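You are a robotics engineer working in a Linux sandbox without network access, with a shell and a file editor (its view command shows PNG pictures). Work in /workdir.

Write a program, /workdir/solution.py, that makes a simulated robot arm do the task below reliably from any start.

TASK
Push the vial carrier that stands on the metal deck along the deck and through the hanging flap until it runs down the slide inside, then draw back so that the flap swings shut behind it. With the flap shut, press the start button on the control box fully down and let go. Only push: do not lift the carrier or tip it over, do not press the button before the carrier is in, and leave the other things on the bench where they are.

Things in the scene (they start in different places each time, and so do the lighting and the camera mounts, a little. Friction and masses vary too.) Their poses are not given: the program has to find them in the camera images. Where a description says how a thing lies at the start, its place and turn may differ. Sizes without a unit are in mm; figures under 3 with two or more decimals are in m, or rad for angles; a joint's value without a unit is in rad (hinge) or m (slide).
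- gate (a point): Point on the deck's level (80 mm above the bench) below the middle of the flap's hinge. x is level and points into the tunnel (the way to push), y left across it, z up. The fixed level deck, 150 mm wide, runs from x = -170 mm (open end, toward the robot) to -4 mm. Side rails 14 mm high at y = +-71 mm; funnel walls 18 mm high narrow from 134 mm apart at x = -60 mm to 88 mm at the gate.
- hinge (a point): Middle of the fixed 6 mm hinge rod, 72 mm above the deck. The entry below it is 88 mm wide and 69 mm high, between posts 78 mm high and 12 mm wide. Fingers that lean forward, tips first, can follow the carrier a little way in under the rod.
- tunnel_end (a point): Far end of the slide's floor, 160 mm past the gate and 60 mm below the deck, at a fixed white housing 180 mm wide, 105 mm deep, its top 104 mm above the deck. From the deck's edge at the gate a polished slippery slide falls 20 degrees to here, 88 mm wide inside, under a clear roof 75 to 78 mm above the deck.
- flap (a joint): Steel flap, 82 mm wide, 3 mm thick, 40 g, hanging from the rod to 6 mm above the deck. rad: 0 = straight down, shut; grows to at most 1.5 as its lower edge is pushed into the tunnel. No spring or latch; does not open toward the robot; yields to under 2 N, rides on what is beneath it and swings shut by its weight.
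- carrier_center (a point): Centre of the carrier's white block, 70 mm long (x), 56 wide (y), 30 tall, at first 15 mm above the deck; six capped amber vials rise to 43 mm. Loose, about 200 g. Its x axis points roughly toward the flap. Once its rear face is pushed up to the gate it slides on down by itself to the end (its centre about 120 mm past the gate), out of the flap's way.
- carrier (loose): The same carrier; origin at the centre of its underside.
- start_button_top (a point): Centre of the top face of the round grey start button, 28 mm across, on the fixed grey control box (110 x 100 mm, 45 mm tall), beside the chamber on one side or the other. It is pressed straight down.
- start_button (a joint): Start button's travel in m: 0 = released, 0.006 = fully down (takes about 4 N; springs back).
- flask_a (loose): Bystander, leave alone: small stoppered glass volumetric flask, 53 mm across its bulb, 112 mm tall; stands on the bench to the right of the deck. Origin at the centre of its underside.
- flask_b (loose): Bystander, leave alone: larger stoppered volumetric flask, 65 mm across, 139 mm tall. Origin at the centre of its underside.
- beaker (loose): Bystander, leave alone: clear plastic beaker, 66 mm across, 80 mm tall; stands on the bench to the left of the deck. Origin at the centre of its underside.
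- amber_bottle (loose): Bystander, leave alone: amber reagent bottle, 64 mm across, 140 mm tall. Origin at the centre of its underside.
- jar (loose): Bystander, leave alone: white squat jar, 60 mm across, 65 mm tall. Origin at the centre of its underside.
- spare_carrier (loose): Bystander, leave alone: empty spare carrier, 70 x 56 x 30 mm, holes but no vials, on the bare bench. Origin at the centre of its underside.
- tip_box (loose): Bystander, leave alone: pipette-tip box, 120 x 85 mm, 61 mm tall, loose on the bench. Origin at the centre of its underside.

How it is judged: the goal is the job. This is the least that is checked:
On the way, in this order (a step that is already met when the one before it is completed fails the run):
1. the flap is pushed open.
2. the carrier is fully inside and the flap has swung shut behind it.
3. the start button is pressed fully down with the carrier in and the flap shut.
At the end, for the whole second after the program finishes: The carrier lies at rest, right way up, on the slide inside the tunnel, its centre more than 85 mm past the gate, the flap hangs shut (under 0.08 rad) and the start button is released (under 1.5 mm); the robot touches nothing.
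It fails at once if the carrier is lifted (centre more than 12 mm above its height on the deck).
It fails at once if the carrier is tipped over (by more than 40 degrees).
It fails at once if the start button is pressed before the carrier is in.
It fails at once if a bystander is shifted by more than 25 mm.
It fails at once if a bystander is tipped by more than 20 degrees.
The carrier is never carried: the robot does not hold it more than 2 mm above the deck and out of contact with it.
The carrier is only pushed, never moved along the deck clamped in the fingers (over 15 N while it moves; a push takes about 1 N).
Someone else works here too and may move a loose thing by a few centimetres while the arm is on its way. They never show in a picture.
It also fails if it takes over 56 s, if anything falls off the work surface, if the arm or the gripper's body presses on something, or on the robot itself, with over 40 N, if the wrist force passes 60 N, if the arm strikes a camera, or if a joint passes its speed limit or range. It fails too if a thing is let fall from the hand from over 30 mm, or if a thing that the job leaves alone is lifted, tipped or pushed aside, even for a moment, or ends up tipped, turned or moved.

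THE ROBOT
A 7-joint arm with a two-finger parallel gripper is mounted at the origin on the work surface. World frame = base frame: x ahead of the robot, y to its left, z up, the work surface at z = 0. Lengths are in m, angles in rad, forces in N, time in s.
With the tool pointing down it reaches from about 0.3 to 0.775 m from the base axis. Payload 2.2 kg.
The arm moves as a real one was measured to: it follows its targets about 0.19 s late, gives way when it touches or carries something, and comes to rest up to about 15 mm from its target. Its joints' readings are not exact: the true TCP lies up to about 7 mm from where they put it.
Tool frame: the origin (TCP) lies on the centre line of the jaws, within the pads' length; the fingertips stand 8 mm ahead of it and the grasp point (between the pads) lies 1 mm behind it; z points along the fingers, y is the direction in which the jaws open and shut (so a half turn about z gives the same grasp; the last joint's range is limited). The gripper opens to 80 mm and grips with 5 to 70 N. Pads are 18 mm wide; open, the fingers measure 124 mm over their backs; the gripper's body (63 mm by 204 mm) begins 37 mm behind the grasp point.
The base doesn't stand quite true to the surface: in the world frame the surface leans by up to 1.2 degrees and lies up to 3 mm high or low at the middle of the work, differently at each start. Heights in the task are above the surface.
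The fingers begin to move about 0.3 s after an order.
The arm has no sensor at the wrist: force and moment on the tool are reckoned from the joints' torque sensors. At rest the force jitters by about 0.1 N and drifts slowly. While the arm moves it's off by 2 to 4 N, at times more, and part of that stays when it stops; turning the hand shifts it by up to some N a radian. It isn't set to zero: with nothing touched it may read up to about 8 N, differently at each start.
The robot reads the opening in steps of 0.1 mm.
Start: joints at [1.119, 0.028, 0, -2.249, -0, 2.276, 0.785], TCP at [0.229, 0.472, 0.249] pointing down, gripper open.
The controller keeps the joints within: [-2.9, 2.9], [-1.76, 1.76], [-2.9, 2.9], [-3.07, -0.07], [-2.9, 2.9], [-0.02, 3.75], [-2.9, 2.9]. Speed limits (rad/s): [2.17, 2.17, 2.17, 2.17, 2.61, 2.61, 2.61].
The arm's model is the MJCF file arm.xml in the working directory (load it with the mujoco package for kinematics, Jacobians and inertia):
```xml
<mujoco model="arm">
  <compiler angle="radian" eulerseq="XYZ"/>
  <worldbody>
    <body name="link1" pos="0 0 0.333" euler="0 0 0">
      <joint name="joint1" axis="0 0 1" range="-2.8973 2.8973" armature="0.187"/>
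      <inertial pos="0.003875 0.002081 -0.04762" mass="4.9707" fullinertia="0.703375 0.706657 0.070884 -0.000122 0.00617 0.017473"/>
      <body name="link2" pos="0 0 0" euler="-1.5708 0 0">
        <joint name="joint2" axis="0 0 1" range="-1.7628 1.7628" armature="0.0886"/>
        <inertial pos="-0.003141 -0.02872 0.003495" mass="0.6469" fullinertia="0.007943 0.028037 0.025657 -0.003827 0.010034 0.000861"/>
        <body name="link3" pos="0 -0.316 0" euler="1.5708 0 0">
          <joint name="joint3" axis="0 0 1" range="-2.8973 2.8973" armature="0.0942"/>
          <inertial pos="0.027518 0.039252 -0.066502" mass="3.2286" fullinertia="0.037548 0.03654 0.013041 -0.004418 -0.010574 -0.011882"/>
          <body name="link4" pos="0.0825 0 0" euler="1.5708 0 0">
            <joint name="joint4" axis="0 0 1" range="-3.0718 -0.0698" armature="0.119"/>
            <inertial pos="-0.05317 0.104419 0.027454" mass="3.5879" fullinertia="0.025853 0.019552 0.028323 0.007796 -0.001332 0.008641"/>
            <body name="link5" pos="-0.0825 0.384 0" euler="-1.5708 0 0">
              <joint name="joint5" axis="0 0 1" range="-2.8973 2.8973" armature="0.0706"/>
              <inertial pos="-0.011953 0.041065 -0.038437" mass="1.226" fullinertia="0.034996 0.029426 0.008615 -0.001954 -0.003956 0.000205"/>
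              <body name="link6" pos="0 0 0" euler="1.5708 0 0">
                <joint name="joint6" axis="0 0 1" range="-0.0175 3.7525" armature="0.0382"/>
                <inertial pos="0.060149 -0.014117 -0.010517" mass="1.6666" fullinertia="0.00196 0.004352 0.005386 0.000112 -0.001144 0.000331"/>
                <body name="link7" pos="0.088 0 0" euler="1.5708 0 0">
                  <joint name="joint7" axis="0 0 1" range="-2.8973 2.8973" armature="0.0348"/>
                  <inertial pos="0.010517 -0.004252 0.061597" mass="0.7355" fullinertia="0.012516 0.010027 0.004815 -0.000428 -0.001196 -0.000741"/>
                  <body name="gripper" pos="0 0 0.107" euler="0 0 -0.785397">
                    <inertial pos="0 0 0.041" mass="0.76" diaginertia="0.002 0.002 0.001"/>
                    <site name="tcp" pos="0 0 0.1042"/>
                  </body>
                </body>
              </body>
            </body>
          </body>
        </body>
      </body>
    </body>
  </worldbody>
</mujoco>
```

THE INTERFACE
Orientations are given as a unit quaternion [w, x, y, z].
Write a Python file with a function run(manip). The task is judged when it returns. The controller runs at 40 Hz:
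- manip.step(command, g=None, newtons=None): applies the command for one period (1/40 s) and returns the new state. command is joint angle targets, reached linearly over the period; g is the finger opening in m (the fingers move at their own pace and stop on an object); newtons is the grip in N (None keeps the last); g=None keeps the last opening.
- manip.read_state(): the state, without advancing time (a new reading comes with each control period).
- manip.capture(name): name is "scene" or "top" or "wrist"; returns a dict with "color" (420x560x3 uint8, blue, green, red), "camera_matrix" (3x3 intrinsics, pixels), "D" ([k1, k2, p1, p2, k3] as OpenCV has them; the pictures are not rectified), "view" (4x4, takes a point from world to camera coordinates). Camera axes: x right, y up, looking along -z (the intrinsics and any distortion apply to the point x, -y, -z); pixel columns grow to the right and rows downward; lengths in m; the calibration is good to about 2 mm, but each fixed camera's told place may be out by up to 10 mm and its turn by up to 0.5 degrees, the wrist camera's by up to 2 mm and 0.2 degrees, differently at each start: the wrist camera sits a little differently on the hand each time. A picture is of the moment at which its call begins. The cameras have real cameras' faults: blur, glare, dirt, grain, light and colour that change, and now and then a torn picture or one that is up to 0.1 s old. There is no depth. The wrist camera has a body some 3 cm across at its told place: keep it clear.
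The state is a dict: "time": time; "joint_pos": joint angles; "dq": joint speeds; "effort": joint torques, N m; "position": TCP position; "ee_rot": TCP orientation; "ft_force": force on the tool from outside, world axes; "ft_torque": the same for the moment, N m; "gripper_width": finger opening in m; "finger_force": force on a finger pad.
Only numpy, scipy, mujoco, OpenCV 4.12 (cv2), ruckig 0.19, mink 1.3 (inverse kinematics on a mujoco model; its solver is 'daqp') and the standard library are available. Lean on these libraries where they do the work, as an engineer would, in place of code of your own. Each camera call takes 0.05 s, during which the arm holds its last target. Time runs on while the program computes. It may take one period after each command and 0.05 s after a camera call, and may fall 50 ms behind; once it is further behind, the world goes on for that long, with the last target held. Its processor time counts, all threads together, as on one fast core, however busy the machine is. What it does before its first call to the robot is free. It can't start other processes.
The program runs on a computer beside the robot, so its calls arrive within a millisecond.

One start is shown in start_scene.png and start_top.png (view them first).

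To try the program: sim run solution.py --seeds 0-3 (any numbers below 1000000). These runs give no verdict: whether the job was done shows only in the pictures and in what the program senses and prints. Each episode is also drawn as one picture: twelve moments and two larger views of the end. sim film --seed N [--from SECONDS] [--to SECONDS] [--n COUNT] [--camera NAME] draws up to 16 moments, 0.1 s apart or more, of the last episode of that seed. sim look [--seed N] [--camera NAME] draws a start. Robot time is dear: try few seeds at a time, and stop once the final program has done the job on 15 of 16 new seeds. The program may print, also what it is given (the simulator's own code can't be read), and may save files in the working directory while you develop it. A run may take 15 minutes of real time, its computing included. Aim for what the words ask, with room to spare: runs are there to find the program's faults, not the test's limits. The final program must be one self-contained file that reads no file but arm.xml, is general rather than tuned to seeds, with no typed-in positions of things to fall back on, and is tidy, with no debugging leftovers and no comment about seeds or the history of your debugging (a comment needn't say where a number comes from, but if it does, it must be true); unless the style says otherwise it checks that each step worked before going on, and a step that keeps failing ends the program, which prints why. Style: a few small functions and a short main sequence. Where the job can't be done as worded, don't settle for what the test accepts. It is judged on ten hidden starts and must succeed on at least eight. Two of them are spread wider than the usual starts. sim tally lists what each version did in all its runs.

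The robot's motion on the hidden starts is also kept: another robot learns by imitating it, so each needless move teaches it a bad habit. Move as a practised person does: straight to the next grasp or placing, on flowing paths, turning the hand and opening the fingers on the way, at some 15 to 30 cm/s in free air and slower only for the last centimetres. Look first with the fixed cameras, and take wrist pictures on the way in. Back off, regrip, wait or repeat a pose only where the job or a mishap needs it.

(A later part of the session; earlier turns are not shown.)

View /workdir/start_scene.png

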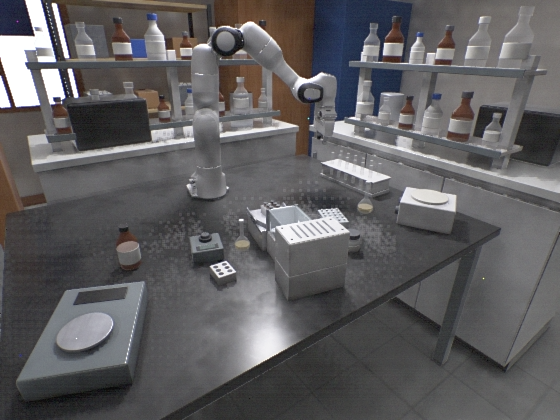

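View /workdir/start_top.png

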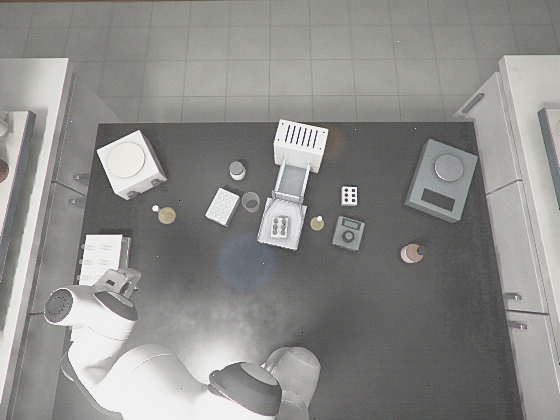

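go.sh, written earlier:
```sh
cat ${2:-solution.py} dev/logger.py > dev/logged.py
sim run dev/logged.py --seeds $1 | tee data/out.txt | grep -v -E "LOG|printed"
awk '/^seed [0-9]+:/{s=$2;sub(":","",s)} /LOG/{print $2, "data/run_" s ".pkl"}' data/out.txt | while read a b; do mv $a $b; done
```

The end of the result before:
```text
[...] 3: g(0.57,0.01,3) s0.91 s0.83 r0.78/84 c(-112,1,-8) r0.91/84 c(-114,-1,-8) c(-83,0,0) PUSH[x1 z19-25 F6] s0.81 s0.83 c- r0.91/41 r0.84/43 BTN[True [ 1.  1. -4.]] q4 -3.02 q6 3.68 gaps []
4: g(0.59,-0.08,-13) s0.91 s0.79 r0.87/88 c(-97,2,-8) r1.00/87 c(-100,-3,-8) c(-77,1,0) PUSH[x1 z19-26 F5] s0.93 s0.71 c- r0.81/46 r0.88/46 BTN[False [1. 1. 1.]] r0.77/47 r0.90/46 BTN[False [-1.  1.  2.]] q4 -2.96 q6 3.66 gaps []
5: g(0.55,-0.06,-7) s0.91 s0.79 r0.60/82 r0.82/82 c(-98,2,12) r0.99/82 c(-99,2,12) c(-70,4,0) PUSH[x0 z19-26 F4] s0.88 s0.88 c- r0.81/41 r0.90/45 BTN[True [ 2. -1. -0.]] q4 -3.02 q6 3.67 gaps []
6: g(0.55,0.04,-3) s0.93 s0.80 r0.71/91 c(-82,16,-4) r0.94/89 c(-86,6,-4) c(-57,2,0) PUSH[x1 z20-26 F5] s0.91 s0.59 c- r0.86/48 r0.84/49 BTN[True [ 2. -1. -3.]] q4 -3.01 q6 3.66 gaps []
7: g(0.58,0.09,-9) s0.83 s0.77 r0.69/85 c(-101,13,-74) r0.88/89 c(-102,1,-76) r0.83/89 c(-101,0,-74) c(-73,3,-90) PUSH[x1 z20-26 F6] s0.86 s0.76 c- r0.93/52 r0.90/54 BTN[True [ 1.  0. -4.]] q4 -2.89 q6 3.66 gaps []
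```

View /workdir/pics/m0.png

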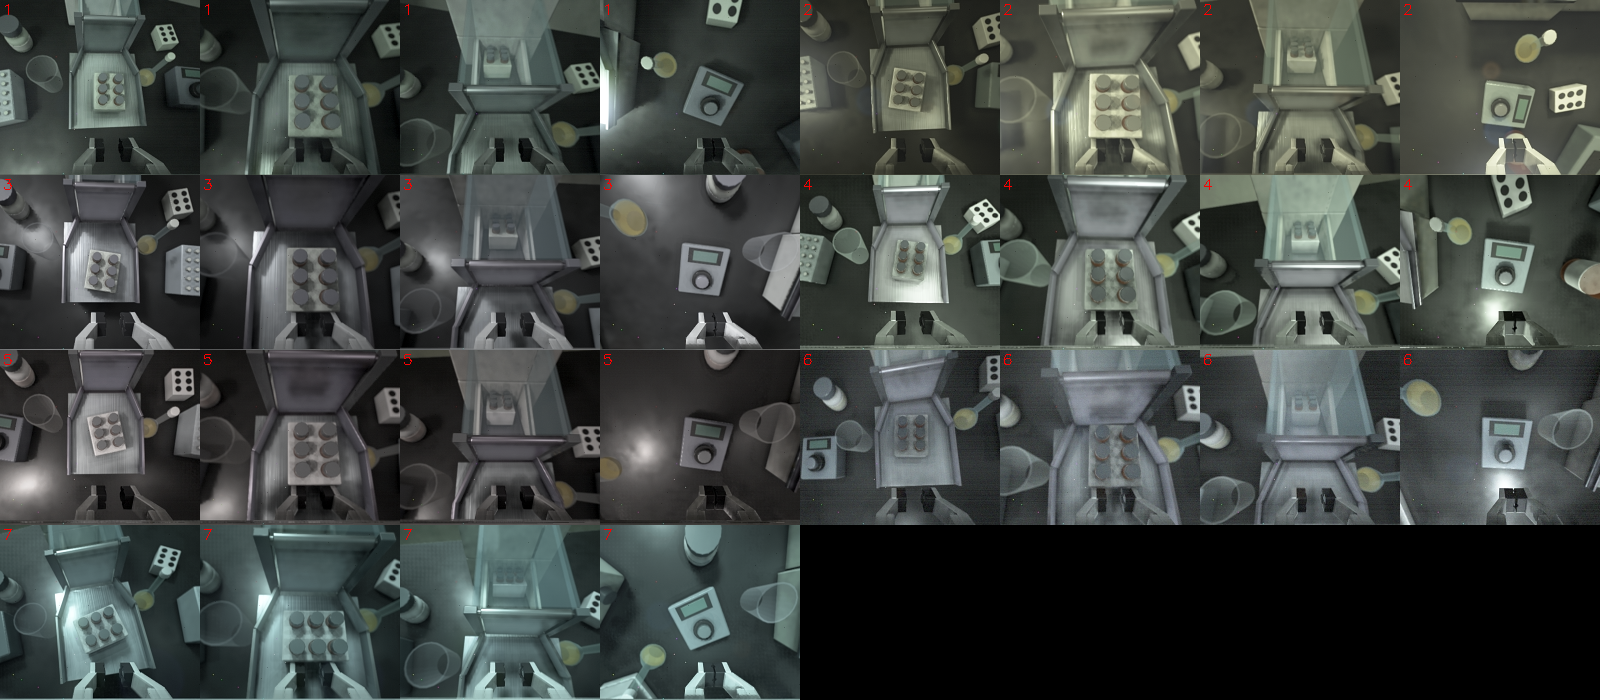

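```bash
cd /workdir; python dev/btn.py 1 4 5 7; python dev/ana.py 2 >/dev/null; python - <<'E'
from dev.ds import *
np.set_printoptions(precision=1,suppress=True,linewidth=160)
parts={'all':BOX,'outer':BOX[:36],'frame':BOX[36:56],'small':np.vstack([panel(-39,69,49,9),dark(panel(35.3,64.7,34.5,5)),BOX[56:]])}
for seed in (0,1,2,3,4,5,6,7,11):
    L=pickle.load(open(f'data/run_{seed}.pkl','rb'));z=min(s['position'][2] for c,s in L['steps'])-.008+.006-.022
    for sh,T in load(f'data/run_{seed}.pkl')['box'][1:3]:
        print(seed,round(np.linalg.inv(sh['view'])[2,3]-z,3),{k:round(float(refine(sh,E,pose(*T[:3,3],yaw_of(T)))[1][2,3]-z)*1e3,1) for k,E in parts.items()})
E
```

View /workdir/pics/p2.png

```text
1 True [ 0.5 -0.5 -3.4] w 0.002 8.4 24.7:1 17.1:2 10.6:0 6.1:1 3.5:2 2.3:3 1.9:3 0.9:4 -1.1:5 -1.7:5 -2.3:5 -2.9:5 -3.4:16 -3.3:11 -3.2:10 -3.2:8 -3.1:6 -3.0:4 -2.3:3
4 False [1.3 1.3 0.8] w 0.002 8.2 39.3:-0 30.5:-1 22.1:-1 14.0:-1 7.9:-2 4.7:1 4.0:2 3.9:2 2.7:3 2.2:5 1.6:5 1.0:10 0.8:16 1.0:11 0.9:13 1.2:5 1.3:3 1.4:3 2.5:2
4 False [-1.1  0.6  1.7] w 0.002 7.6 43.7:1 34.5:1 25.9:2 17.4:2 10.2:2 5.6:2 3.9:3 3.8:3 3.1:3 2.8:3 2.3:4 1.8:10 1.7:14 1.8:11 1.8:12 1.8:10 2.0:4 2.1:4 2.7:3
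5 True [ 2.1 -1.2 -0.3] w 0.002 7.5 33.3:-0 25.4:-0 18.0:-1 11.5:-2 6.8:-1 4.2:1 3.4:1 2.9:2 1.4:2 0.9:3 0.4:4 -0.2:12 -0.3:14 -0.2:11 -0.2:12 0.1:6 0.1:5 0.2:4 1.2:2
7 True [ 0.9  0.3 -3.7] w 0.002 7.3 23.8:1 16.2:0 9.8:1 5.5:1 3.1:1 2.1:3 1.7:3 0.6:4 -1.5:4 -2.1:4 -2.7:5 -3.4:5 -3.7:14 -3.6:10 -3.6:10 -3.5:9 -3.4:5 -3.3:4 -2.5:4
0 0.206 {'all': -3.9, 'outer': -4.0, 'frame': -1.9, 'small': -0.3}
0 0.168 {'all': -2.4, 'outer': -2.1, 'frame': -0.7, 'small': 0.4}
1 0.213 {'all': -2.6, 'outer': -2.1, 'frame': 0.7, 'small': 0.9}
2 0.216 {'all': -2.9, 'outer': -2.0, 'frame': 1.0, 'small': 0.2}
3 0.217 {'all': -2.7, 'outer': -3.5, 'frame': 1.4, 'small': 1.2}
4 0.21 {'all': -6.8, 'outer': -7.8, 'frame': -2.4, 'small': -3.4}
4 0.168 {'all': -6.3, 'outer': -6.0, 'frame': -1.3, 'small': -3.7}
5 0.212 {'all': -5.7, 'outer': -6.1, 'frame': -1.6, 'small': -2.4}
6 0.211 {'all': -3.5, 'outer': -3.7, 'frame': 1.2, 'small': -0.3}
7 0.208 {'all': -2.3, 'outer': -2.7, 'frame': 1.0, 'small': 1.5}
11 0.214 {'all': -3.5, 'outer': -3.8, 'frame': -0.5, 'small': 0.1}
```

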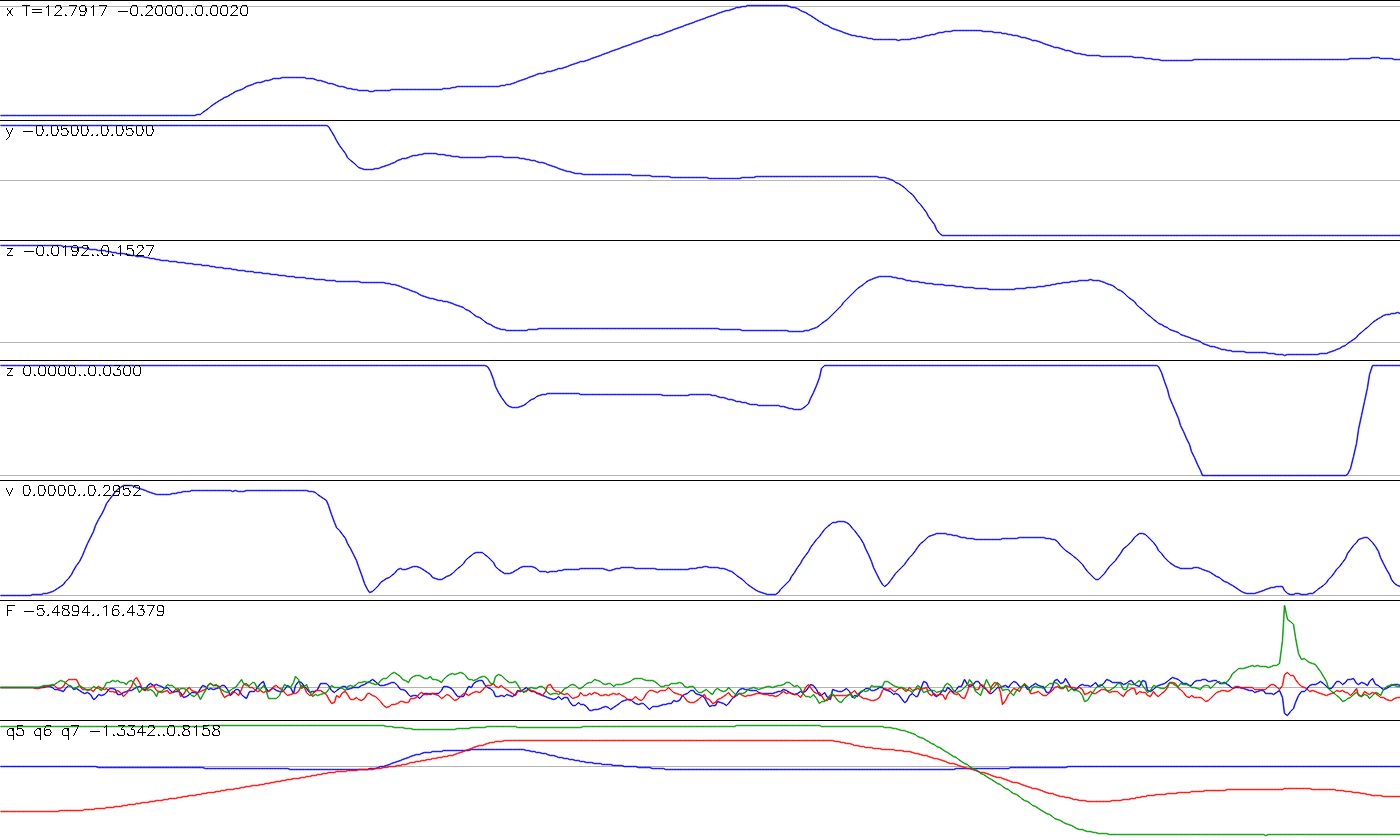

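```bash
cd /workdir; python - <<'E'
from dev.ed import Ed
e=Ed('solution.py')
e.rep("panel(-40, 70, 50, 9), dark(panel(35, 65, 35, 5))","panel(-39, 69, 49, 9), dark(panel(35, 65, 35, 6))")
e.span("def get_behind_carrier(","def push(",'''def get_behind_carrier(arm, gate, left_at):
    """Come down behind the carrier, and check that it is still there: (gate, push path)."""
    def above(joints, height=0.045):
        return arm.shifted(joints, (0, 0, height))

    open_end = pushing_joints(arm, gate, -0.155, 0, 0)
    arm.move([above(open_end, 0.11)], FREE_SPEED)
    arm.follow(overlap=0.6)
    arm.move([above(open_end, 0.065)], NEAR_SPEED)
    aim = None
    for _ in range(TRIES + 1):
        arm.follow(overlap=0.42)
        gate, carrier = find_carrier(arm, gate, left_at)
        path = push_path(carrier, 0.0 if aim is None else aim[1])
        way = []
        if aim is not None:
            if np.linalg.norm(path[0, :2] - aim) < 0.013:
                return gate, path
            arm.halt()
            way = [above(arm.goal, 0.03)]
        aim, start = path[0, :2], pushing_joints(arm, gate, *path[0])
        arm.move([*way, above(start), above(start, 0.022), start], NEAR_SPEED)
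    raise StepFailed("the carrier is seen in a different place at each look")


''')
e.rep("arm.follow(overlap=-0.1, until=jammed)","arm.follow(until=jammed)")
e.rep("arm.follow(overlap=0.25, until=jammed)","arm.follow(overlap=0.28, until=jammed)")
e.span("    for height in (0.05, 0.008):","    arm.follow(overlap=0.2)",'''    arm.follow(overlap=0.5)
    move_over_button(0.045, NEAR_SPEED)
    arm.follow(overlap=0.42)
    box, _ = look_closely(arm, "control box", box, BOX)
    move_over_button(0.007, NEAR_SPEED)
''')
e.rep("arm.follow(overlap=0.2)","arm.follow(overlap=0.25)")
e.rep("abs(depth - BUTTON_TRAVEL) < 0.006","-0.008 < depth - BUTTON_TRAVEL < 0.006")
E
python dev/fake.py 0 200 | grep -E "False|n=[2-4] |hit=[1-9]|z=(1[0-3]|[0-9]) |reach|dq=(1.[6-9]|2)"; bash dev/go.sh 8-13 | grep -v drawn; python dev/ana.py 11 >/dev/null; python dev/summ.py 8 9 10 11 12 13
```

View /workdir/pics/m0.png

View /workdir/pics/p11.png

```text
38 g(0.57,-0.07,8) c(-79,-18,24)       ok=True n=1 T=12.0 hit=0 skew=4 y=-8 z=13 Fp=1.7 F=16 lift=0.1 dq=1.29 lean=39 q6=3.66
39 g(0.58,0.01,-14) c(-100,12,-35)     ok=True n=2 T=15.0 hit=5 skew=0 y=3 z=17 Fp=2.1 F=47 lift=0.1 dq=1.27 lean=39 q6=3.67
56 g(0.60,-0.14,18) c(-102,-11,40)     ok=True n=1 T=13.8 hit=0 skew=-1 y=-3 z=13 Fp=1.8 F=13 lift=0.1 dq=1.30 lean=41 q6=3.66
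91 g(0.55,0.11,12) c(-85,16,-37)       ok=False n=4 T=17.1 hit=8 skew=-37 y=16 z=23 Fp=37.7 F=38 lift=-0.0 dq=1.29 lean=31 q6=3.67
107 g(0.59,-0.01,0) c(-106,-17,42)     ok=True n=1 T=12.2 hit=1 skew=1 y=-4 z=20 Fp=5.3 F=12 lift=0.1 dq=1.29 lean=40 q6=3.67
164 g(0.52,-0.04,-5) c(-125,19,-61)    ok=True n=1 T=13.8 hit=0 skew=-4 y=7 z=20 Fp=0.9 F=18 lift=0.0 dq=1.66 lean=36 q6=3.65
seed 8: ran (12.14 s, 0.27 s of it while the program computed)
  peaks (forces smoothed over 0.04 s; joint_speed as a share of its limit): {'wrist_N': 12.78, 'joint_speed': 0.42}
seed 9: ran (12.94 s, 0.29 s of it while the program computed)
  peaks (forces smoothed over 0.04 s; joint_speed as a share of its limit): {'wrist_N': 13.07, 'joint_speed': 0.47}
seed 10: ran (12.55 s, 0.25 s of it while the program computed)
  peaks (forces smoothed over 0.04 s; joint_speed as a share of its limit): {'wrist_N': 12.57, 'joint_speed': 0.48}
seed 11: ran (13.4 s, 0.25 s of it while the program computed)
  peaks (forces smoothed over 0.04 s; joint_speed as a share of its limit): {'wrist_N': 12.05, 'joint_speed': 0.5}
seed 12: ran (13.14 s, 0.19 s of it while the program computed)
  peaks (forces smoothed over 0.04 s; joint_speed as a share of its limit): {'wrist_N': 11.75, 'joint_speed': 0.5}
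seed 13: ran (12.22 s, 0.23 s of it while the program computed)
  peaks (forces smoothed over 0.04 s; joint_speed as a share of its limit): {'wrist_N': 14.8, 'joint_speed': 0.48}
6 run
8: g(0.57,0.08,7) s0.92 s0.74 r1.00/86 c(-87,-1,-2) r0.92/84 c(-90,-2,-2) c(-57,-1,-2) PUSH[x-2 z19-25 F5] s0.91 s0.83 c- r0.92/48 BTN[True [ 3.  3. -5.]] q4 -3.01 q6 3.67 gaps []
9: g(0.56,-0.01,7) s0.88 s0.79 r0.97/85 c(-93,-10,-12) r0.88/84 c(-96,-10,-14) c(-73,-10,10) PUSH[x-3 z20-25 F6] s0.74 s0.85 c- r0.88/48 BTN[True [-0. -1. -3.]] q4 -3.02 q6 3.66 gaps []
10: g(0.61,-0.07,-11) s0.91 s0.72 r0.97/84 c(-99,4,78) r0.90/84 c(-99,3,78) c(-70,6,-90) PUSH[x-3 z20-25 F6] s0.92 s0.87 c- r0.90/47 BTN[True [ 2. -1. -2.]] q4 -2.89 q6 3.67 gaps []
11: g(0.57,0.04,-13) s0.83 s0.73 r1.00/82 c(-102,5,38) r1.00/81 c(-102,3,38) c(-73,7,-2) PUSH[x-4 z20-26 F4] s0.87 s0.87 c- r0.93/44 BTN[True [ 3. -1. -6.]] q4 -2.96 q6 3.66 gaps []
12: g(0.59,0.07,-9) s0.90 s0.78 r0.92/89 c(-88,12,-8) r0.82/88 c(-88,12,-8) c(-58,5,-4) PUSH[x-3 z16-24 F5] s0.92 s0.82 c- r0.89/47 BTN[True [ 2. -0. -6.]] q4 -2.88 q6 3.66 gaps []
13: g(0.54,0.10,-7) s0.92 s0.84 r0.77/87 c(-87,-9,74) r0.86/86 c(-88,2,74) c(-60,0,88) PUSH[x-2 z19-25 F5] s0.91 s0.86 c- r0.91/49 BTN[True [ 1. -0. -6.]] q4 -3.01 q6 3.66 gaps []
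```

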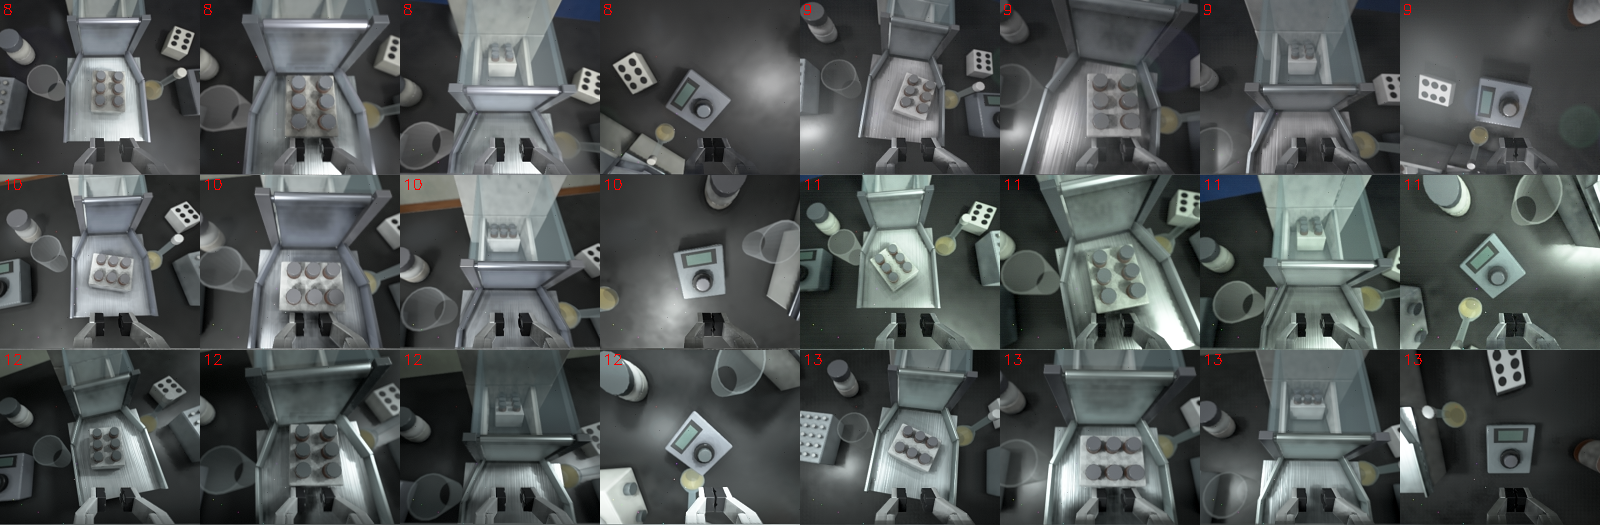

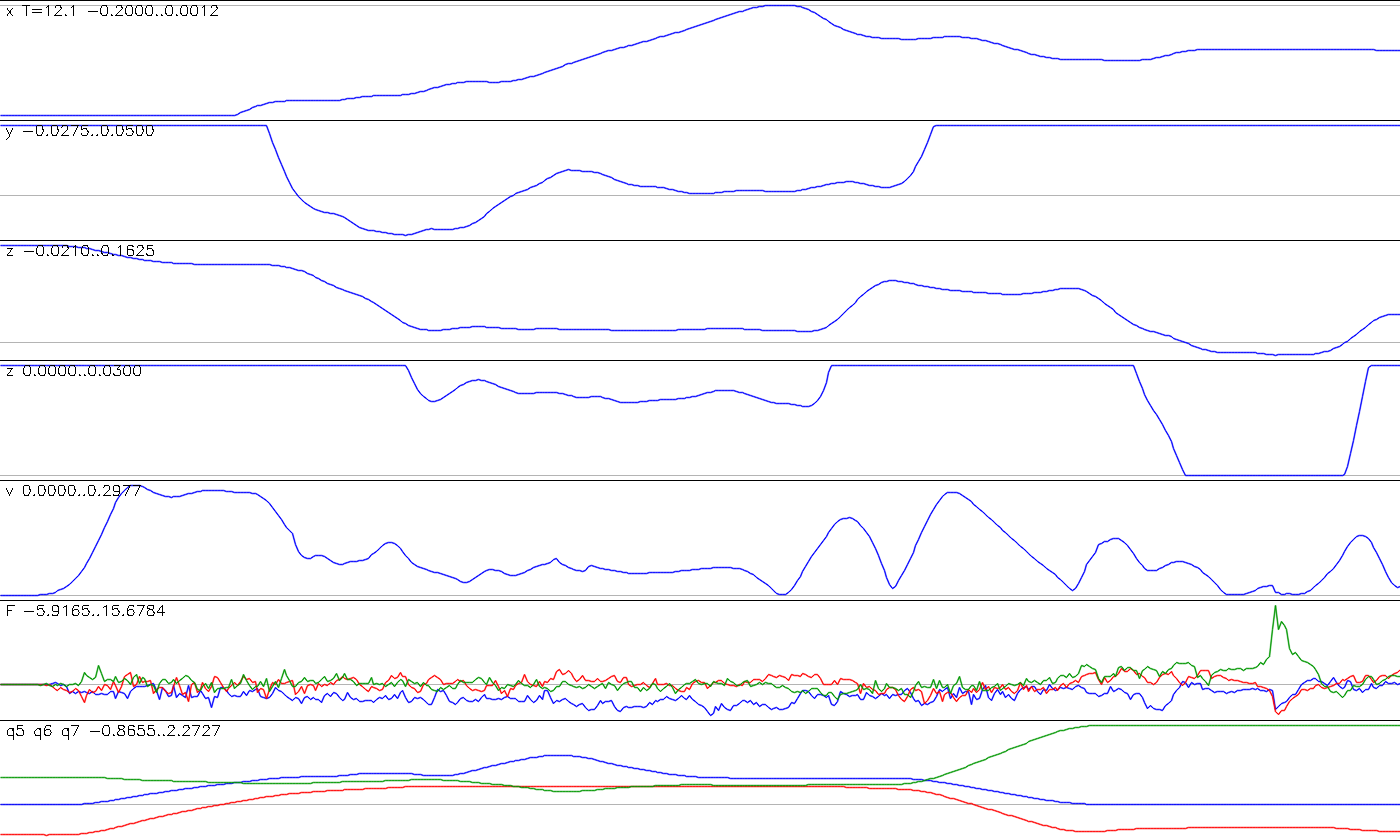

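```bash
cd /workdir; python - <<'E'
from dev.ed import Ed
e=Ed('solution.py')
e.rep("NOSE_ROOM = 0.04 ","NOSE_ROOM = 0.036 ");e.rep("NOSE_ROOM + 0.006","NOSE_ROOM + 0.01");e.rep("arm.follow(overlap=0.5)","arm.follow(overlap=0.65)")
e.rep("arm.follow(until=jammed)","arm.follow(overlap=-0.05, until=jammed)")
f=Ed('dev/fake.py')
f.rep("    s.q=q\n","""    s.q=q
    if MOVE and not hasattr(s,'mv'): s.mv=s.r.uniform(.07,.25)
    if MOVE and np.linalg.norm(d.site_xpos[0]-d.qpos[9:12])<s.mv:
      s.mv=0;a=s.r.uniform(0,6.3);c=s.car()[:3,3]+.03*np.array([np.cos(a),np.sin(a),0]);d.qpos[9:12]=apply(s.G,c.clip([-.135,-.023,0],[-.075,.023,1]))
""");f.rep("class Fake:","import os;MOVE=os.environ.get('MOVE')\nclass Fake:")
E
F="False|n=[2-4] |hit=[1-9]|z=(1[0-2]|[0-9]) |reach|look|dq=(1.[7-9]|2)"; python dev/fake.py 0 200 | grep -E "$F"; echo moved; MOVE=1 python dev/fake.py 0 200 | grep -E "$F"
python - <<'E'
from dev.ds import *
I=[]
for s in range(1,14):
    a,b=load(f'data/run_{s}.pkl')['top'][:2];g=lambda x:cv2.equalizeHist(cv2.GaussianBlur(cv2.cvtColor(x['color'],6),(0,0),.8)[110:290,130:450])
    I.append(cv2.resize(np.dstack([g(a),g(a),g(b)]),(400,225)))
base=a
for s in(9,11,18,2,13,23,15):
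    im=cv2.imread(f'data/looktop_{s}.png');lab=cv2.cvtColor(cv2.GaussianBlur(im,(0,0),2.5),cv2.COLOR_BGR2Lab)[110:290,130:450,1:].sum(2,dtype='f4');w=lab-np.median(lab);im=im[110:290,130:450]
    im[w>4]=(0,255,0);im[w>6]=(255,0,0);im[w>9]=(0,0,255);I.append(cv2.resize(im,(400,225)))
mont(I,4,'m0')
E
```

View /workdir/pics/m0.png

```text
166 g(0.60,-0.09,8) c(-78,7,-48)       ok=False n=4 T=16.7 hit=0 skew=-28 y=-4 z=20 Fp=14.4 F=22 lift=0.0 dq=0.97 lean=38 q6=3.66
moved
6 g(0.58,-0.04,-5) c(-76,5,-23)        ok=False n=4 T=16.3 hit=0 skew=-23 y=5 z=19 Fp=12.4 F=22 lift=0.0 dq=1.17 lean=35 q6=3.66
12 g(0.54,0.13,-12) c(-114,-11,-58)    ok=False n=4 T=16.6 hit=0 skew=32 y=-11 z=18 Fp=19.0 F=24 lift=0.0 dq=1.21 lean=34 q6=3.66
13 g(0.62,0.10,12) c(-130,18,-43)      ok=False n=4 T=17.7 hit=0 skew=-43 y=18 z=19 Fp=5.9 F=32 lift=0.0 dq=1.20 lean=37 q6=3.66
26 g(0.57,-0.07,-16) c(-86,2,38)       ok=False n=4 T=16.7 hit=0 skew=38 y=2 z=16 Fp=0.7 F=20 lift=0.0 dq=1.12 lean=32 q6=3.66
27 g(0.60,-0.05,-14) c(-79,12,-32)     ok=False n=4 T=16.6 hit=0 skew=-32 y=12 z=17 Fp=1.0 F=28 lift=0.1 dq=1.19 lean=37 q6=3.66
33 g(0.57,0.02,15) c(-100,-6,-44)      ok=False n=4 T=18.4 hit=0 skew=-44 y=-6 z=18 Fp=9.5 F=24 lift=0.2 dq=1.20 lean=33 q6=3.66
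34 g(0.51,0.10,-10) c(-106,12,27)      ok=True n=2 T=15.1 hit=0 skew=2 y=-7 z=20 Fp=3.0 F=21 lift=0.1 dq=1.34 lean=36 q6=3.66
41 g(0.63,0.08,-14) c(-84,-6,59)       ok=False n=4 T=16.3 hit=0 skew=-31 y=-6 z=18 Fp=1.0 F=22 lift=0.2 dq=1.17 lean=34 q6=3.66
45 g(0.58,0.01,10) c(-104,11,56)       ok=False n=4 T=17.6 hit=0 skew=-34 y=11 z=18 Fp=20.5 F=21 lift=0.1 dq=1.21 lean=33 q6=3.66
51 g(0.63,-0.05,-9) c(-88,-11,-50)     ok=False n=4 T=16.2 hit=0 skew=40 y=-11 z=19 Fp=16.6 F=22 lift=0.1 dq=1.14 lean=38 q6=3.66
55 g(0.62,0.10,-11) c(-105,10,-49)     ok=False n=4 T=16.4 hit=0 skew=41 y=10 z=13 Fp=16.6 F=19 lift=0.1 dq=1.18 lean=33 q6=3.66
56 g(0.60,-0.14,18) c(-102,-11,40)     ok=False n=4 T=18.5 hit=0 skew=40 y=-11 z=13 Fp=21.0 F=26 lift=0.0 dq=1.14 lean=32 q6=3.66
62 g(0.59,0.07,11) c(-93,17,-38)       ok=False n=4 T=17.9 hit=0 skew=-38 y=17 z=17 Fp=4.0 F=39 lift=0.1 dq=1.19 lean=34 q6=3.66
73 g(0.57,-0.06,-9) c(-122,-19,87)     ok=True n=2 T=15.5 hit=0 skew=-3 y=6 z=16 Fp=1.6 F=15 lift=0.1 dq=1.27 lean=38 q6=3.67
77 g(0.61,0.01,-10) c(-116,-4,-30)     ok=True n=2 T=15.1 hit=0 skew=-1 y=5 z=18 Fp=17.2 F=17 lift=2.3 dq=1.33 lean=42 q6=3.67
89 g(0.58,0.08,9) c(-103,16,-86)       ok=False n=4 T=15.9 hit=0 skew=4 y=16 z=19 Fp=4.4 F=26 lift=0.1 dq=1.15 lean=36 q6=3.66
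90 g(0.56,0.05,1) c(-93,-15,-15)       ok=True n=2 T=15.5 hit=0 skew=-15 y=18 z=16 Fp=3.4 F=15 lift=0.1 dq=1.28 lean=37 q6=3.66
102 g(0.53,0.02,12) c(-94,-1,-36)      ok=True n=2 T=16.1 hit=0 skew=-17 y=20 z=18 Fp=2.4 F=14 lift=0.2 dq=1.23 lean=36 q6=3.66
115 g(0.60,0.03,2) c(-135,-15,58)      ok=False n=4 T=16.5 hit=0 skew=-32 y=-15 z=18 Fp=15.9 F=19 lift=0.1 dq=1.10 lean=36 q6=3.66
117 g(0.62,-0.10,4) c(-104,-8,-25)     ok=False n=4 T=17.6 hit=0 skew=-25 y=-8 z=15 Fp=6.5 F=22 lift=0.0 dq=1.21 lean=38 q6=3.66
122 g(0.62,-0.09,-5) c(-86,0,-52)      ok=False n=4 T=18.5 hit=0 skew=38 y=0 z=13 Fp=9.4 F=21 lift=0.0 dq=1.22 lean=37 q6=3.66
124 g(0.61,0.08,18) c(-96,18,45)       ok=False n=4 T=16.7 hit=0 skew=45 y=18 z=20 Fp=2.4 F=19 lift=0.1 dq=1.18 lean=32 q6=3.66
140 g(0.60,0.03,8) c(-99,2,-50)        ok=False n=4 T=18.0 hit=0 skew=40 y=2 z=15 Fp=13.7 F=24 lift=0.0 dq=1.20 lean=35 q6=3.66
146 g(0.61,-0.03,-3) c(-81,-14,-29)    ok=True n=2 T=14.9 hit=9 skew=4 y=-2 z=18 Fp=1.8 F=29 lift=0.1 dq=1.25 lean=41 q6=3.67
161 g(0.57,0.06,-10) c(-100,-13,-43)   ok=False n=4 T=16.1 hit=0 skew=-43 y=-13 z=18 Fp=6.7 F=22 lift=0.0 dq=1.22 lean=30 q6=3.66
166 g(0.60,-0.09,8) c(-78,7,-48)       ok=False n=4 T=17.4 hit=0 skew=42 y=7 z=20 Fp=13.5 F=20 lift=0.3 dq=1.17 lean=33 q6=3.66
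167 g(0.53,0.04,3) c(-87,-5,-62)       ok=False n=4 T=17.2 hit=0 skew=28 y=-5 z=19 Fp=26.9 F=27 lift=0.1 dq=1.18 lean=31 q6=3.66
168 g(0.55,-0.13,12) c(-99,-6,55)      ok=False n=4 T=17.5 hit=0 skew=-35 y=-6 z=16 Fp=15.4 F=19 lift=0.1 dq=1.17 lean=30 q6=3.66
173 g(0.52,0.00,-8) c(-115,5,-1)       ok=False n=4 T=19.3 hit=0 skew=-1 y=5 z=16 Fp=14.7 F=24 lift=0.1 dq=1.51 lean=31 q6=3.66
187 g(0.54,-0.04,0) c(-84,3,-35)       ok=False n=4 T=18.0 hit=0 skew=-35 y=3 z=20 Fp=22.4 F=22 lift=0.1 dq=1.24 lean=33 q6=3.66
192 g(0.60,0.03,-19) c(-77,6,-73)      ok=False n=4 T=17.1 hit=0 skew=17 y=6 z=19 Fp=13.8 F=27 lift=0.1 dq=1.18 lean=34 q6=3.66
```

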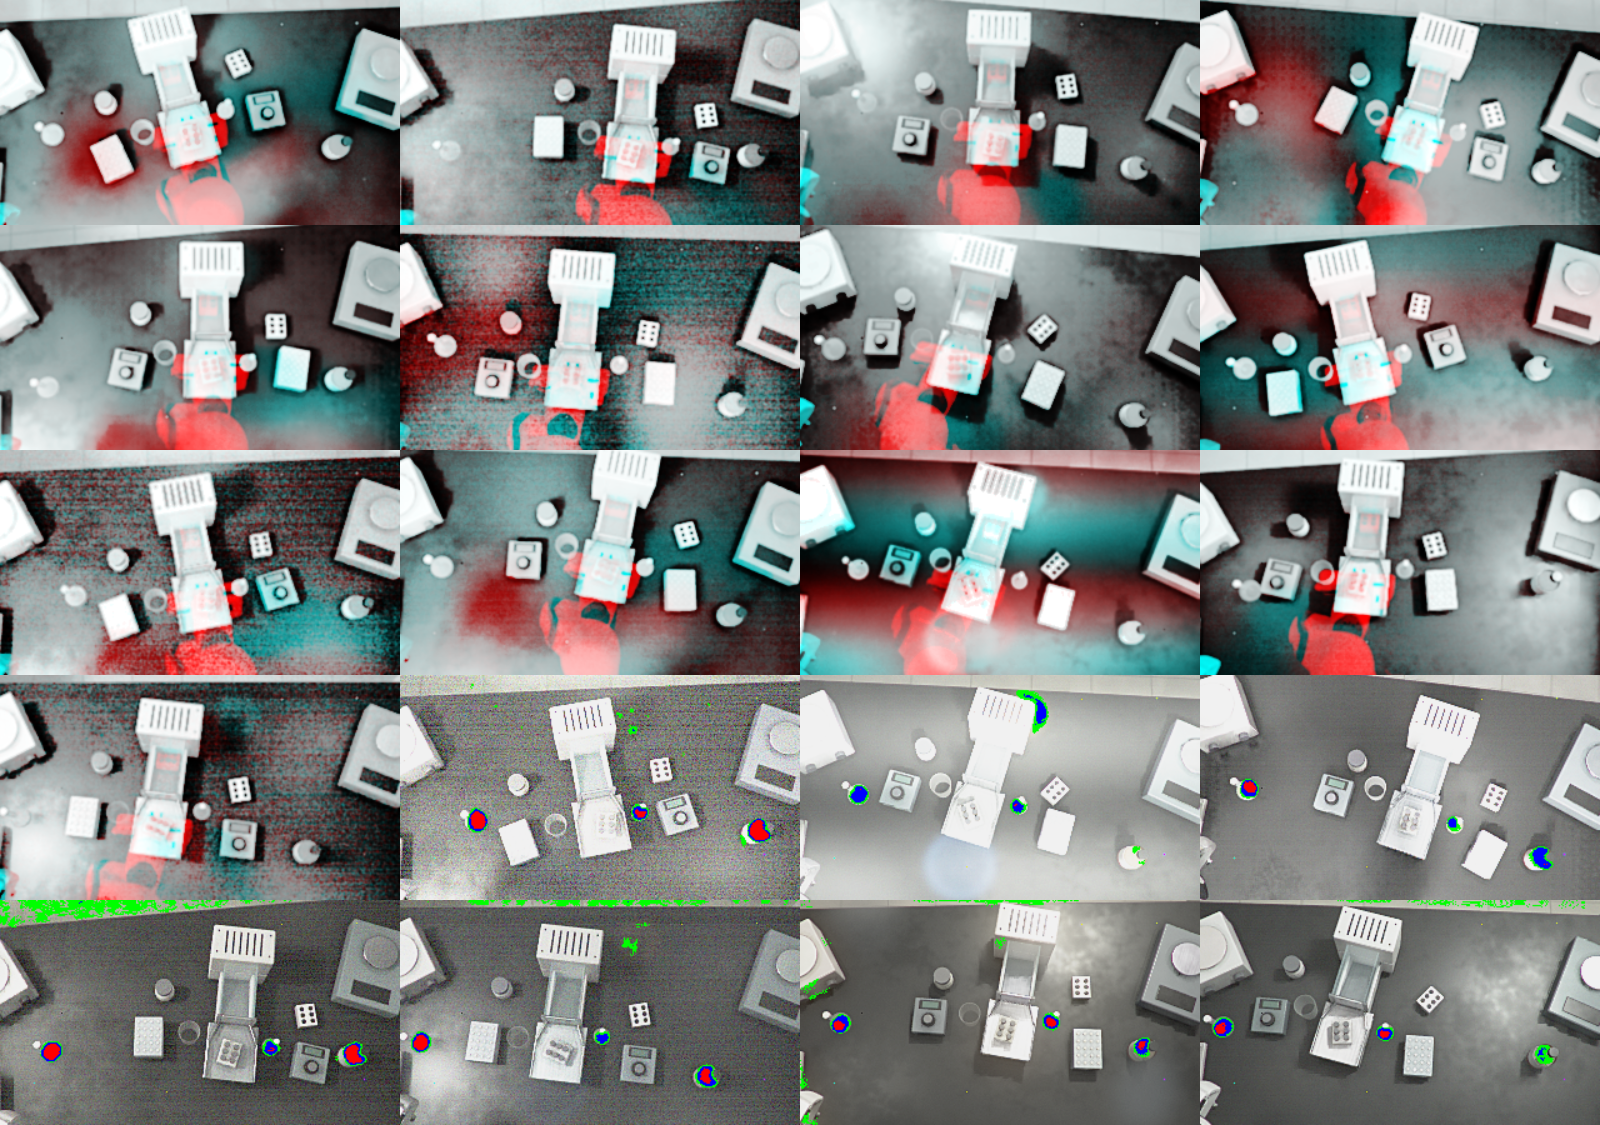

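```bash
cd /workdir; python - <<'E'
from dev.ed import Ed
e=Ed('solution.py')
e.rep("np.nanmedian(warmth) + 9","np.nanmedian(warmth) + 4.5")
e.rep("    bearing = np.arctan2(box[1, 3]","    obstacles = obstacles - box[:2, 3]\n    obstacles = obstacles[np.linalg.norm(obstacles, axis=1) > 0.065]  # Nearer is the box itself.\n    bearing = np.arctan2(box[1, 3]")
e.rep("((obstacles - box[:2, 3]) @ pose","(obstacles @ pose")
e.span("def push_path(","def find_carrier(",'''def sideways_path(carrier):
    """Nose waypoints that push the carrier from its side, over the walls, to the deck's middle."""
    x, y = carrier[:2, 3]
    across = abs(carrier[1, :2]) + 1e-6
    outermost, abreast = across @ CARRIER_HALF_SIZE, min(CARRIER_HALF_SIZE / across)
    places = np.linspace(abs(y) + outermost + 0.014, abreast + 0.004, 4) + NOSE_HALF_WIDTH
    path = [(min(x + 0.012, -0.02), np.copysign(place, y), SIDEWAYS_HEIGHT, 0) for place in places]
    return np.array([*path, np.add(path[-1], (-0.005, np.copysign(0.008, y), 0.025, 0))])


def push_path(carrier, hand_y):
    """Nose waypoints (x, y, z, yaw) in the gate's frame, from behind the carrier to the gate.

    Of two faces that can be pushed about equally well, the one nearer the hand is taken.
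    A carrier too far off centre to be steered past the posts is first pushed sideways.
    """
    pushes = [predict_push(carrier, *face) for face in rear_faces(carrier, 58)]
    if max(push[0] for push in pushes) < 0.002 and abs(carrier[1, 3]) > 0.007:
        return sideways_path(carrier)
    _, noses, yaws = max(pushes, key=lambda push: push[0] - 0.15 * abs(push[1][0].imag - hand_y))
    run_up = STAND_OFF * np.exp(0.3j * np.angle(noses[1] - noses[0]))
    noses, yaws = np.r_[noses[0] - run_up, noses], np.r_[yaws[0], yaws]
    distance = np.r_[0, np.cumsum(abs(np.diff(noses)))]
    x, y, yaw = (np.interp(np.linspace(0, distance[-1], 13), distance, values)
                 for values in (noses.real, noses.imag, yaws))
    room = np.interp(x, (-0.07, -0.01), (NOSE_ROOM, 0.008))
    return np.c_[x.clip(max=PUSH_END), y.clip(-room, room), np.full(len(x), PUSH_HEIGHT), yaw]


def pushing_joints(arm, gate, x, y, z, yaw):
    return arm.leaning(apply(gate, (x, y, z)), yaw_of(gate) + yaw)


''')
e.rep("gate, -0.155, 0, 0)","gate, -0.155, 0, PUSH_HEIGHT, 0)")
e.rep("PUSH_HEIGHT = 0.021","PUSH_HEIGHT, SIDEWAYS_HEIGHT = 0.021, 0.036");e.rep("np.roll((0.035, 0.028), quarter)","np.roll(CARRIER_HALF_SIZE, quarter)")
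e.rep("ENTRY_HALF_WIDTH = 0.044\n","ENTRY_HALF_WIDTH = 0.044\nCARRIER_HALF_SIZE = np.array([0.035, 0.028])\n")
e.rep("if x > PUSH_END - 0.03 and is_loaded","if np.hypot(x, y) < 0.03 and is_loaded")
e.rep("left_at = pose(min(x + 0.03, 0.01), y) if x > -0.06 else None","left_at = pose(min(x + 0.03, 0.01)) if np.hypot(x, y) < 0.055 else None")
E
F="False|n=[3-4] |hit=[1-9]|z=(1[0-2]|[0-9]) |reach|look|dq=(1.[7-9]|2)"; python dev/fake.py 0 300 >data/o; grep -E "$F" data/o; grep "n=2" data/o | cut -c1-45; echo moved; MOVE=1 python dev/fake.py 0 200 >data/o;  grep -E "$F" data/o; grep -c "n=2 " data/o
```

```text
166 g(0.60,-0.09,8) c(-78,7,-48)       ok=False n=4 T=16.7 hit=0 skew=-28 y=-4 z=20 Fp=14.4 F=22 lift=0.0 dq=0.97 lean=38 q6=3.66
248 g(0.59,0.06,-17) c(-89,-7,48)      ok=True n=3 T=19.1 hit=0 skew=0 y=-0 z=15 Fp=3.4 F=20 lift=0.1 dq=1.34 lean=41 q6=3.66
13 g(0.62,0.10,12) c(-130,18,-43)      ok=Tru
62 g(0.59,0.07,11) c(-93,17,-38)       ok=Tru
103 g(0.55,-0.08,-12) c(-84,-16,65)    ok=Tru
107 g(0.59,-0.01,0) c(-106,-17,42)     ok=Tru
124 g(0.61,0.08,18) c(-96,18,45)       ok=Tru
203 g(0.61,-0.04,-16) c(-116,14,-48)   ok=Tru
222 g(0.56,0.06,8) c(-81,-17,66)       ok=Tru
225 g(0.59,-0.02,19) c(-96,16,-49)     ok=Tru
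237 g(0.57,-0.12,-11) c(-86,-17,52)    ok=Tru
262 g(0.62,0.03,15) c(-82,-18,53)      ok=Tru
293 g(0.60,0.10,-8) c(-80,16,-47)      ok=Tru
moved
6 g(0.58,-0.04,-5) c(-76,5,-23)        ok=True n=3 T=18.6 hit=0 skew=-2 y=5 z=19 Fp=12.4 F=22 lift=0.1 dq=1.22 lean=39 q6=3.66
12 g(0.54,0.13,-12) c(-114,-11,-58)    ok=True n=3 T=18.8 hit=0 skew=0 y=-2 z=14 Fp=19.0 F=19 lift=0.0 dq=1.27 lean=39 q6=3.67
27 g(0.60,-0.05,-14) c(-79,12,-32)     ok=True n=3 T=19.2 hit=0 skew=-1 y=0 z=17 Fp=1.2 F=28 lift=0.0 dq=1.27 lean=41 q6=3.66
45 g(0.58,0.01,10) c(-104,11,56)       ok=True n=3 T=19.4 hit=0 skew=-0 y=-0 z=18 Fp=20.5 F=21 lift=0.1 dq=1.28 lean=40 q6=3.66
51 g(0.63,-0.05,-9) c(-88,-11,-50)     ok=True n=3 T=19.4 hit=0 skew=0 y=1 z=18 Fp=16.6 F=21 lift=0.1 dq=1.29 lean=43 q6=3.66
89 g(0.58,0.08,9) c(-103,16,-86)       ok=True n=3 T=19.0 hit=0 skew=-0 y=-0 z=19 Fp=1.9 F=26 lift=0.1 dq=1.28 lean=40 q6=3.66
90 g(0.56,0.05,1) c(-93,-15,-15)       ok=True n=3 T=18.9 hit=0 skew=-0 y=-6 z=19 Fp=2.6 F=15 lift=0.1 dq=1.28 lean=38 q6=3.66
102 g(0.53,0.02,12) c(-94,-1,-36)      ok=True n=3 T=20.2 hit=0 skew=4 y=-2 z=19 Fp=2.4 F=13 lift=0.1 dq=1.25 lean=36 q6=3.66
115 g(0.60,0.03,2) c(-135,-15,58)      ok=True n=3 T=19.5 hit=0 skew=1 y=0 z=16 Fp=7.2 F=19 lift=0.1 dq=1.27 lean=40 q6=3.66
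117 g(0.62,-0.10,4) c(-104,-8,-25)     ok=True n=3 T=19.5 hit=4 skew=0 y=4 z=15 Fp=1.5 F=21 lift=0.1 dq=1.32 lean=43 q6=3.66
118 g(0.63,0.12,-8) c(-103,-19,-51)    ok=True n=2 T=16.6 hit=8 skew=5 y=3 z=19 Fp=3.1 F=11 lift=0.1 dq=1.29 lean=44 q6=3.67
146 g(0.61,-0.03,-3) c(-81,-14,-29)    ok=True n=2 T=14.9 hit=9 skew=4 y=-2 z=18 Fp=1.8 F=29 lift=0.1 dq=1.25 lean=41 q6=3.67
149 g(0.52,-0.07,-11) c(-108,-12,43)   ok=True n=3 T=27.7 hit=4 skew=-9 y=6 z=17 Fp=3.8 F=19 lift=0.1 dq=1.33 lean=35 q6=3.66
166 g(0.60,-0.09,8) c(-78,7,-48)       ok=True n=3 T=20.1 hit=0 skew=-0 y=4 z=20 Fp=1.1 F=18 lift=0.3 dq=1.28 lean=42 q6=3.66
173 g(0.52,0.00,-8) c(-115,5,-1)       ok=True n=3 T=19.4 hit=0 skew=-0 y=2 z=20 Fp=14.7 F=21 lift=0.1 dq=1.37 lean=36 q6=3.66
187 g(0.54,-0.04,0) c(-84,3,-35)       ok=True n=3 T=19.0 hit=0 skew=0 y=-1 z=20 Fp=22.4 F=22 lift=0.1 dq=1.25 lean=37 q6=3.66
33
```

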